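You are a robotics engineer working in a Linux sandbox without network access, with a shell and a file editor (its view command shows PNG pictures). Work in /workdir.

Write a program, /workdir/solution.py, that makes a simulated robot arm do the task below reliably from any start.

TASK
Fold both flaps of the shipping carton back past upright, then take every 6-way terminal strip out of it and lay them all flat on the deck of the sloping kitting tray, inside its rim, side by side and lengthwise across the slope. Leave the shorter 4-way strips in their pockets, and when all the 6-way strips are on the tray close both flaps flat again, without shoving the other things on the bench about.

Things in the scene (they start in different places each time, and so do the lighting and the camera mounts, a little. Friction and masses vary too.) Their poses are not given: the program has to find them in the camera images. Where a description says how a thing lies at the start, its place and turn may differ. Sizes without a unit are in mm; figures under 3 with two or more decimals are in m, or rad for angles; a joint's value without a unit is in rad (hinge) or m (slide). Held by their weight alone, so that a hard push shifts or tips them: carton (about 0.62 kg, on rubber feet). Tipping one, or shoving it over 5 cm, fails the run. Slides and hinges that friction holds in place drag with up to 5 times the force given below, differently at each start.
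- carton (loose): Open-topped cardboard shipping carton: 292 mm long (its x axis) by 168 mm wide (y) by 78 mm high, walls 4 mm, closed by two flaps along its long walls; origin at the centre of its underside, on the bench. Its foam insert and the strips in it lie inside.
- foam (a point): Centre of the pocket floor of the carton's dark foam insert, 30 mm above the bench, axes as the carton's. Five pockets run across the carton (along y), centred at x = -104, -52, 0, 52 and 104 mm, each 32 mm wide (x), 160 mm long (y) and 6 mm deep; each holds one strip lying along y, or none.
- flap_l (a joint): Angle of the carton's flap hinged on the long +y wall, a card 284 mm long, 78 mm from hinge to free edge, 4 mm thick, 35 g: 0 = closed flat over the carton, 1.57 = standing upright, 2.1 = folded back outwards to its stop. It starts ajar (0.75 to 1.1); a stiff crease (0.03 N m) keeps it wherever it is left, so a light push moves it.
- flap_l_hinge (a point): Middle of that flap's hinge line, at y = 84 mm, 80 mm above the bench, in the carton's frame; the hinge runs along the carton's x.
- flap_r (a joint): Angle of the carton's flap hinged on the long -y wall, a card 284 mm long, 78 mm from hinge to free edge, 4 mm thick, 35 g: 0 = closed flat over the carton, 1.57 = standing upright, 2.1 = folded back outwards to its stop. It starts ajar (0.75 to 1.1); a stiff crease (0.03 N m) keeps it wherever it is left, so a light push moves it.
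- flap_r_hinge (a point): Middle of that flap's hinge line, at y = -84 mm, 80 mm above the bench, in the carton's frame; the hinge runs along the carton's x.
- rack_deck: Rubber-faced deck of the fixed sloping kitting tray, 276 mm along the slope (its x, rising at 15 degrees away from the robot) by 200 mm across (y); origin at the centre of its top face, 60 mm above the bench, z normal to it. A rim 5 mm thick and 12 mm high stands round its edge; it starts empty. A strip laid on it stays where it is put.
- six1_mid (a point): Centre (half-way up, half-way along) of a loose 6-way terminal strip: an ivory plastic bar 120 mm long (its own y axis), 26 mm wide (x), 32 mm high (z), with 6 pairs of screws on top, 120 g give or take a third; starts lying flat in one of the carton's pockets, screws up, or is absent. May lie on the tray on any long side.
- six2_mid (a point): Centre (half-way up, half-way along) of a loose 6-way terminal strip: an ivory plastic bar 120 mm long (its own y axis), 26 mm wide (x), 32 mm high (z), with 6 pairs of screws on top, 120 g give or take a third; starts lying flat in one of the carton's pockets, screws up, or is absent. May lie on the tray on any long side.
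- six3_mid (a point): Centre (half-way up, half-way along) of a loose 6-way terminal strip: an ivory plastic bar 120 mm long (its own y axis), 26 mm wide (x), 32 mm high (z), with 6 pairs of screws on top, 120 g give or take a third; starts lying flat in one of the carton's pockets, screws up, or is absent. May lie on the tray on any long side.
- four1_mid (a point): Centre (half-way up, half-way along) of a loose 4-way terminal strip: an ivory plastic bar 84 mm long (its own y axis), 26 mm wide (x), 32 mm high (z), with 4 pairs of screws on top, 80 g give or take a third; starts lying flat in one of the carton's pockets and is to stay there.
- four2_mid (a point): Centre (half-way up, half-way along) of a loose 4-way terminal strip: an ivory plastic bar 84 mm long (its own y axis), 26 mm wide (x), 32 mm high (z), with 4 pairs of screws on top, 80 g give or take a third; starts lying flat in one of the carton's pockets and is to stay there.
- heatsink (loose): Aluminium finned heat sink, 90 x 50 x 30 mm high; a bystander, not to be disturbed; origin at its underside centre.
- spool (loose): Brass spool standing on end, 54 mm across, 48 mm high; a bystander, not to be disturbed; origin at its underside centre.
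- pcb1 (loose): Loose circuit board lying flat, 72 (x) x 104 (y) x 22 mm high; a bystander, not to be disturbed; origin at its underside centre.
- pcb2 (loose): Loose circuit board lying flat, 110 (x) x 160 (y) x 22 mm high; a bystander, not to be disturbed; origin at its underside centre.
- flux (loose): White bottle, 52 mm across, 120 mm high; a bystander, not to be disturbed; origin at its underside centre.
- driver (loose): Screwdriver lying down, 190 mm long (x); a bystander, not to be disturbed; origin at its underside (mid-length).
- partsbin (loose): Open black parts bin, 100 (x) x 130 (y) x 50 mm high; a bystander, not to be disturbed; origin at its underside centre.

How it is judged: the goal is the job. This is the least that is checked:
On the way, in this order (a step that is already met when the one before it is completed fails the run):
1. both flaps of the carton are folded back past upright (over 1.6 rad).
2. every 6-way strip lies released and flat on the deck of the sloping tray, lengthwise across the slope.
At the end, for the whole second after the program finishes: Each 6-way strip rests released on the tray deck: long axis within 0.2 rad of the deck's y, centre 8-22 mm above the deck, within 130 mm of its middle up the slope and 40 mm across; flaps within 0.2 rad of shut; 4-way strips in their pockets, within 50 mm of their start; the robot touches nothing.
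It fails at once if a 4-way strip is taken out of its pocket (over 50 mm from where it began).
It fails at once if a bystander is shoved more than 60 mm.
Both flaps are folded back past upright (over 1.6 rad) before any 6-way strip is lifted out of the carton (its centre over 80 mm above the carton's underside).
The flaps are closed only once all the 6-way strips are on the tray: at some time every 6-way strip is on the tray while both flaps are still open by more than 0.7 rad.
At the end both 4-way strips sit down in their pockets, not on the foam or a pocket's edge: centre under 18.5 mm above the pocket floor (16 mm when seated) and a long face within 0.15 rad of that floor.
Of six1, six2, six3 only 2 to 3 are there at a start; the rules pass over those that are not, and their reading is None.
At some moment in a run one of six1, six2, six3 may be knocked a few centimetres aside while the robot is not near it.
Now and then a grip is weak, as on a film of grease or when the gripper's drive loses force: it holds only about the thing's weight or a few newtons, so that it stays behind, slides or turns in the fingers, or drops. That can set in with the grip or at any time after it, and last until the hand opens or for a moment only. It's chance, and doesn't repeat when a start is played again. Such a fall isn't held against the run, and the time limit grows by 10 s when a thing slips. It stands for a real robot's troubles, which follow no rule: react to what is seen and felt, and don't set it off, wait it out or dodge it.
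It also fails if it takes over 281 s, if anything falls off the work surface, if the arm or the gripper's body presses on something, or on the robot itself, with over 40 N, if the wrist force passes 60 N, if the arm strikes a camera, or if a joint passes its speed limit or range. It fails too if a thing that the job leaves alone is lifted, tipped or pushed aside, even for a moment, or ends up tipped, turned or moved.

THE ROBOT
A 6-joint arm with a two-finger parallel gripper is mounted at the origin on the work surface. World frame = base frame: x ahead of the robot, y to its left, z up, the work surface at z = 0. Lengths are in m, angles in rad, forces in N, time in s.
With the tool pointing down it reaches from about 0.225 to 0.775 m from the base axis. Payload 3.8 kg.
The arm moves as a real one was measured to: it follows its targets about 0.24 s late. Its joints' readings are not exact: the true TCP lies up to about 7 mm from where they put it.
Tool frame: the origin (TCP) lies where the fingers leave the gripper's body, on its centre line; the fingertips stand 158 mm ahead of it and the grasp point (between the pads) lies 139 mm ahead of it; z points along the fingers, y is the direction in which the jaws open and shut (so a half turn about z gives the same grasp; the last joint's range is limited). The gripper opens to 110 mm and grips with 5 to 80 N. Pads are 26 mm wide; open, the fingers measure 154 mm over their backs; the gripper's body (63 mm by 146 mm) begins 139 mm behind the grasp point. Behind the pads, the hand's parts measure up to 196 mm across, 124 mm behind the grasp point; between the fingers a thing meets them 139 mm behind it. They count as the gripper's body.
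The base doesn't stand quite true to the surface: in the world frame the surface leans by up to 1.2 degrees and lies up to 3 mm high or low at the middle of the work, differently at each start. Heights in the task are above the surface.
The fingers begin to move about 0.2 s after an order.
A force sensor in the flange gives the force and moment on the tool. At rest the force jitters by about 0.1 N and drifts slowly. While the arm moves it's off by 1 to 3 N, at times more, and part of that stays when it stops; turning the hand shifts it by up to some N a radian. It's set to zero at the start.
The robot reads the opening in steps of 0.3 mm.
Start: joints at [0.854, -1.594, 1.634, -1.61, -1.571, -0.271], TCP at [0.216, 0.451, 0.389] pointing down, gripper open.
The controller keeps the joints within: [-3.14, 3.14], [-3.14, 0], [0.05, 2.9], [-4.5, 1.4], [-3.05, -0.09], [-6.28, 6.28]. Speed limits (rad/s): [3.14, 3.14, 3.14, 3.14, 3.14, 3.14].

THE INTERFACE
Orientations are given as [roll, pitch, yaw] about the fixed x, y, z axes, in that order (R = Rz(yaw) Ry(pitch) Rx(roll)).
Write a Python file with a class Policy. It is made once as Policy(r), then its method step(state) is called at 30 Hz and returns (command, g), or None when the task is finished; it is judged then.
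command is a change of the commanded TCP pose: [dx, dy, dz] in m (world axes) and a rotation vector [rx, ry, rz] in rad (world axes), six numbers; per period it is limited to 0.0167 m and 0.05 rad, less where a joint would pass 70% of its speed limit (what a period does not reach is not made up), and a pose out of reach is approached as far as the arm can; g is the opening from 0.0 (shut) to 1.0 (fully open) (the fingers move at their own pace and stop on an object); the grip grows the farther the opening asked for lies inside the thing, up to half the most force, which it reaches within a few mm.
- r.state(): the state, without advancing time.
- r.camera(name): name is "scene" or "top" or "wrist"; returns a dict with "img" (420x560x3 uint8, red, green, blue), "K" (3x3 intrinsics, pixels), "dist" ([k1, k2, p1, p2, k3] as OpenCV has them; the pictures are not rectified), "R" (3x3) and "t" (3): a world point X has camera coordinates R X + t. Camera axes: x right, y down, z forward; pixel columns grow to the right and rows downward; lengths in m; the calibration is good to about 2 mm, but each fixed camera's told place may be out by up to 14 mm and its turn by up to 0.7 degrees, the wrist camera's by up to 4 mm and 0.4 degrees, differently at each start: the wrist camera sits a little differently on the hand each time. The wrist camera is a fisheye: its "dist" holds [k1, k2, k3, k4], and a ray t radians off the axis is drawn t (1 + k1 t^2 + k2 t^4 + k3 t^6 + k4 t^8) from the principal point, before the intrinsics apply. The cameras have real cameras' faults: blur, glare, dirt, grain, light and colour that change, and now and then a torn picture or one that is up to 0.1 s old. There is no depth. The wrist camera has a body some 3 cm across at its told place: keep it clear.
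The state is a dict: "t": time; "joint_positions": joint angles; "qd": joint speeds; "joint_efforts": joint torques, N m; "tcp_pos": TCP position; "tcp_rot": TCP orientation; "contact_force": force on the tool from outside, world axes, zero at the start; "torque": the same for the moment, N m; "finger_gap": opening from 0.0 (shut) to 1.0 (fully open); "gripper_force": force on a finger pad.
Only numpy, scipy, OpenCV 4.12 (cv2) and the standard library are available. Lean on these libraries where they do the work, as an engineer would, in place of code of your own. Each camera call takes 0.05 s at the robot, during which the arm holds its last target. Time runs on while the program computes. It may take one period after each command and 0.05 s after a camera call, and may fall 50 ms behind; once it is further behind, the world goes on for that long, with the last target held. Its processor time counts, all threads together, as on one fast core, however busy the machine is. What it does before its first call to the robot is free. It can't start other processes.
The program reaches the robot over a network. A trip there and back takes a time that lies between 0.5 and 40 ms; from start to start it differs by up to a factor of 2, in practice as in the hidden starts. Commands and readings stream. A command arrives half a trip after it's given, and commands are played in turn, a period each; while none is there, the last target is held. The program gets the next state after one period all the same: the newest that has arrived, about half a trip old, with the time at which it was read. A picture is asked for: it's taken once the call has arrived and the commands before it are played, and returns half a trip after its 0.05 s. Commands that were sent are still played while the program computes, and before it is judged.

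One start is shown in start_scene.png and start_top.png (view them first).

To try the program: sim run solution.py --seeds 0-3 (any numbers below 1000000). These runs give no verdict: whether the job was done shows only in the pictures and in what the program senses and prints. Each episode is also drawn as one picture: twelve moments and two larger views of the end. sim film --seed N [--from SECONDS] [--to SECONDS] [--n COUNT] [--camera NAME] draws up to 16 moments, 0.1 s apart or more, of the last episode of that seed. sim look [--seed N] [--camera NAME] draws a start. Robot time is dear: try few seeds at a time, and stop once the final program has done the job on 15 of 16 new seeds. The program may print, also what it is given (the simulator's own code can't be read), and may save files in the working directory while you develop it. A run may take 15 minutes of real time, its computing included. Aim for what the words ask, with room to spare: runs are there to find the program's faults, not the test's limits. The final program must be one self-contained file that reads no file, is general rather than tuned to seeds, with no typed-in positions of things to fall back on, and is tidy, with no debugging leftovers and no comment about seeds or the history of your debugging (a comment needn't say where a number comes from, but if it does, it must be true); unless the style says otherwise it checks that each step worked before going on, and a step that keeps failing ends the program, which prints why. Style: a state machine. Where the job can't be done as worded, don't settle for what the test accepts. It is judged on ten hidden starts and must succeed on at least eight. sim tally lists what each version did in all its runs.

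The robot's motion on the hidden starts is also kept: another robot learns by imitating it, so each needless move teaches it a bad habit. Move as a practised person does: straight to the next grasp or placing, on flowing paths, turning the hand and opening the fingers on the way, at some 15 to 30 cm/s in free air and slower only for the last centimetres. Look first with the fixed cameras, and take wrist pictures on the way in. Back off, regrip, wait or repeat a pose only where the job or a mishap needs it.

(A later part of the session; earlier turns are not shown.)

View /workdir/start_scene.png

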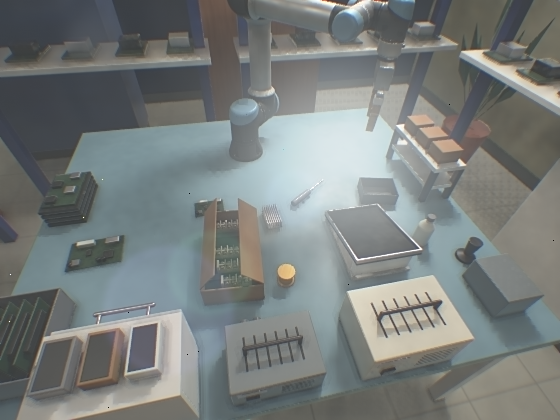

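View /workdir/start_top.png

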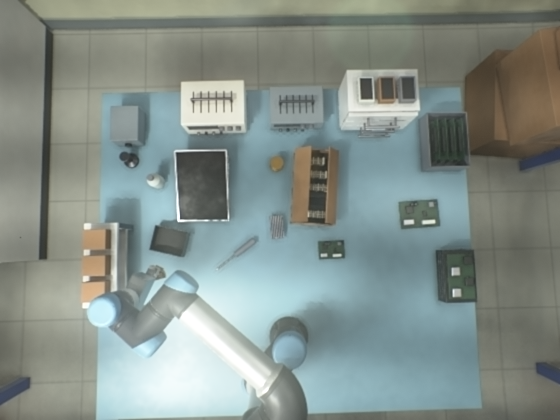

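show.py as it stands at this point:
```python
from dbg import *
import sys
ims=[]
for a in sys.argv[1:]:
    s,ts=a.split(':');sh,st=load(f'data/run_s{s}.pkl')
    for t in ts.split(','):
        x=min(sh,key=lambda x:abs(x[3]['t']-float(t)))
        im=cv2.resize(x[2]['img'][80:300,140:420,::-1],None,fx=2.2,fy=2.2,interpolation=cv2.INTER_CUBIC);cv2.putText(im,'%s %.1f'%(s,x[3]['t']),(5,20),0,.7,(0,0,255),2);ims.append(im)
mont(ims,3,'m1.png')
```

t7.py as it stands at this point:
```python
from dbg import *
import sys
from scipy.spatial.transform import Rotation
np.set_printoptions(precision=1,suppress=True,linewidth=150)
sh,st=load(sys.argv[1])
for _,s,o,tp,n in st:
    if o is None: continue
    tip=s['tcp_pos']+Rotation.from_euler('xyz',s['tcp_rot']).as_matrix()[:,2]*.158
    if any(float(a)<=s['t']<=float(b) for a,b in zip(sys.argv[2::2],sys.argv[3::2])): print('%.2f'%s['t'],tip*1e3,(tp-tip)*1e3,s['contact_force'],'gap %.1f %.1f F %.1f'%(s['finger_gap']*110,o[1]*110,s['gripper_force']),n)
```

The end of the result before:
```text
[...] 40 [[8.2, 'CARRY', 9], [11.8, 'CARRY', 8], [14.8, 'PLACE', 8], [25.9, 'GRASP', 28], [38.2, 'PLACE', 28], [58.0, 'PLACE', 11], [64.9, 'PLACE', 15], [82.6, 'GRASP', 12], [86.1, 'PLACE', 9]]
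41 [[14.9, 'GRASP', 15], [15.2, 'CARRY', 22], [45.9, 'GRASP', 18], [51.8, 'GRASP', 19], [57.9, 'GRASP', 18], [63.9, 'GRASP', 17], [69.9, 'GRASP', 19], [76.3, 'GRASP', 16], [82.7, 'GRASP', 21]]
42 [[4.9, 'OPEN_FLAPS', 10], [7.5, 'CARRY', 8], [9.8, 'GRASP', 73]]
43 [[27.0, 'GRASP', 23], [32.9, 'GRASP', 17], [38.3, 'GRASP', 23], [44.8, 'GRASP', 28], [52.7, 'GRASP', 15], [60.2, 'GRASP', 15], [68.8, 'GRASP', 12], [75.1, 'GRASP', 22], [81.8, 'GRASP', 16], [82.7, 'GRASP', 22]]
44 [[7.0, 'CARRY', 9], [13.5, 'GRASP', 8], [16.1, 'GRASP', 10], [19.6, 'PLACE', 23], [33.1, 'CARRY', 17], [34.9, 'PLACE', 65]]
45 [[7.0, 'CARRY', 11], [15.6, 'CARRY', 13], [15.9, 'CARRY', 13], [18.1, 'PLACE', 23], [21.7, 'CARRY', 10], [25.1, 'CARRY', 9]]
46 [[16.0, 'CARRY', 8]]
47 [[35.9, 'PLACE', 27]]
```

```bash
cd /workdir; python3 show.py 40:22.5,30.5,39.9 41:8.2,19.5,42.5 42:8.6 43:24,41 44:10.5,28.2,33.9; python3 t7.py data/run_s44.pkl 32.3 35.1 | awk 'NR%3==0'; python3 t7.py data/run_s42.pkl 9.5 10
```

View /workdir/m1.png

```text
32.38 [ 534.2 -143.    29.5] [ 0.1 -0.2 -1.4] [-0.   0.1  0.6] gap 48.0 14.0 F 0.0 State.GRASP
32.48 [ 534.2 -143.    28.8] [ 0.1 -0.1 -0.7] [-0.2  0.1 -0.1] gap 43.2 14.0 F 0.0 State.GRASP
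32.58 [ 534.3 -143.    28.4] [ 0.  -0.2  0.4] [-0.5  0.6  2.5] gap 21.5 14.0 F 40.1 State.CARRY
32.67 [ 534.3 -143.    28.4] [-0.  -0.1  8.1] [-0.8  0.6  2.2] gap 21.5 14.0 F 40.0 State.CARRY
32.77 [ 534.1 -142.9   29.4] [ 0.2 -0.3 21.6] [ 0.2  0.4 -2.1] gap 21.5 14.0 F 40.0 State.CARRY
32.88 [ 534.  -142.9   34.9] [ 0.3 -0.3 32.2] [ 0.4 -0.9 -2.6] gap 21.5 14.0 F 40.0 State.CARRY
32.98 [ 534.2 -142.9   44.8] [ 0.1 -0.2 46.6] [-0.5  0.3 -2.9] gap 21.5 14.0 F 40.0 State.CARRY
33.08 [ 534.3 -143.    59. ] [-0.  -0.2 59.7] [ 0.7  1.4 -4.3] gap 21.5 14.0 F 40.0 State.CARRY
33.17 [ 534.3 -142.5   77.9] [-2.7 -6.2 66.7] [  2.2   3.4 -14. ] gap 21.1 14.0 F 39.9 State.CARRY
33.27 [ 534.4 -142.8  101.2] [ -9.9 -20.2  59.4] [ 1.2 15.1 -6.6] gap 20.8 14.0 F 40.0 State.CARRY
33.38 [ 533.  -147.3  125.2] [-19.8 -38.9  40.5] [1.1 6.9 0.5] gap 21.1 14.0 F 40.0 State.CARRY
33.48 [ 527.9 -159.1  144.2] [-26.6 -51.5  19.6] [ 0.5  1.4 -0.9] gap 21.1 14.0 F 40.0 State.CARRY
33.58 [ 519.4 -176.2  155. ] [-30.1 -59.    6.5] [-1.8  0.1  0.8] gap 21.1 14.0 F 40.0 State.CARRY
33.67 [ 509.  -197.   159.4] [-31.7 -62.6  -0.1] [-1.9 -0.1 -1.6] gap 21.1 14.0 F 40.0 State.CARRY
33.77 [ 497.8 -219.7  160.1] [-31.  -61.4  -2.8] [-1.9  1.6 -0.3] gap 21.1 14.0 F 40.0 State.CARRY
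33.88 [ 486.3 -243.   159.1] [-25.9 -51.   -3. ] [-3.   0.4 -1.7] gap 21.1 14.0 F 40.0 State.CARRY
34.02 [ 471.5 -272.5  157.1] [ -7.1 -21.8 -14.9] [-3.6 -0.  -1.4] gap 21.1 22.1 F 40.0 State.PLACE
34.12 [ 466.5 -283.9  154.3] [  2.  -10.7 -26.5] [-3.1 -0.2 -0.4] gap 21.1 22.1 F 40.0 State.PLACE
34.23 [ 465.8 -289.6  146.1] [  4.6  -5.1 -25.5] [-1.6  0.  -1.6] gap 22.4 22.1 F 26.1 State.PLACE
34.33 [ 467.2 -292.3  136.1] [  5.1  -2.5 -22. ] [-1.8  0.6 -2.6] gap 22.7 22.1 F 23.7 State.PLACE
34.42 [ 469.  -293.6  127.2] [  5.   -1.4 -19.7] [-2.3 -0.7 -2. ] gap 22.7 22.1 F 23.5 State.PLACE
34.52 [ 470.8 -294.2  119.4] [  5.   -0.9 -18.6] [-2.6  0.9 -1.9] gap 22.7 22.1 F 23.5 State.PLACE
34.62 [ 472.6 -294.6  112.3] [  4.9  -0.6 -18.1] [-2.9  0.5 -1.5] gap 22.7 22.1 F 23.5 State.PLACE
34.73 [ 474.4 -294.8  105.5] [  4.9  -0.5 -17.8] [-2.   0.6 -0.6] gap 22.7 22.1 F 23.5 State.PLACE
34.83 [ 476.2 -294.9   98.9] [  4.8  -0.6 -17.8] [-4.1  2.9  2.9] gap 22.7 22.1 F 23.9 State.PLACE
34.92 [ 478.2 -295.    92.5] [  4.   -0.5 -15.6] [-4.9  4.7  5.9] gap 22.7 22.1 F 24.2 State.PLACE
35.02 [ 479.9 -295.6   87.4] [-1.3  0.4  4.1] [-30.4  16.8  49.7] gap 22.7 36.0 F 29.2 State.PLACE
9.51 [469.  102.9 109.8] [ -0.3   4.4 -38.7] [-0.1  1.1  0.6] gap 36.0 36.0 F 0.0 State.GRASP
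9.54 [469.  103.9 104.6] [ -0.3   3.4 -35.9] [-0.5  1.7 -0.1] gap 36.0 36.0 F 0.0 State.GRASP
9.57 [469.  104.6  99.5] [ -0.3   2.7 -33.1] [-0.6  2.2  0.8] gap 36.0 36.0 F 0.0 State.GRASP
9.61 [469.  105.3  94.6] [ -0.3   2.  -30.5] [-0.2  1.2 -0. ] gap 36.0 36.0 F 0.0 State.GRASP
9.64 [469.  105.7  90. ] [ -0.3   1.6 -28.1] [-0.9  1.   0.6] gap 36.0 36.0 F 0.0 State.GRASP
9.68 [469.  106.1  85.7] [ -0.2   1.3 -26.1] [-1.1  0.9  0.3] gap 36.0 36.0 F 0.0 State.GRASP
9.71 [469.  106.3  81.8] [ -0.2   1.  -24.5] [-0.   0.7  1. ] gap 36.0 36.0 F 0.0 State.GRASP
9.74 [468.9 106.5  78.2] [ -0.1   0.8 -23.2] [-0.4  1.  -0. ] gap 36.0 36.0 F 0.0 State.GRASP
9.78 [468.9 106.7  74.8] [ -0.1   0.6 -22.1] [-0.4  1.2 -0.2] gap 36.0 36.0 F 0.0 State.GRASP
9.81 [468.9 106.9  71.7] [ -0.1   0.5 -20.4] [-0.8  1.2  1.8] gap 36.0 36.0 F 1.0 State.GRASP
9.84 [469.1 106.9  69. ] [-0.1  0.1 -1.7] [-1.9  0.5 14.7] gap 36.0 36.0 F 6.9 State.GRASP
9.88 [469.9 107.   66.9] [-0.8 -0.1  5.1] [-3.4  0.1 48.1] gap 36.0 36.0 F 23.9 State.GRASP
9.91 [471.2 107.   65.9] [-2.1 -0.1  6.8] [-10.    0.4  72.5] gap 36.0 36.0 F 34.1 State.SEARCH
```

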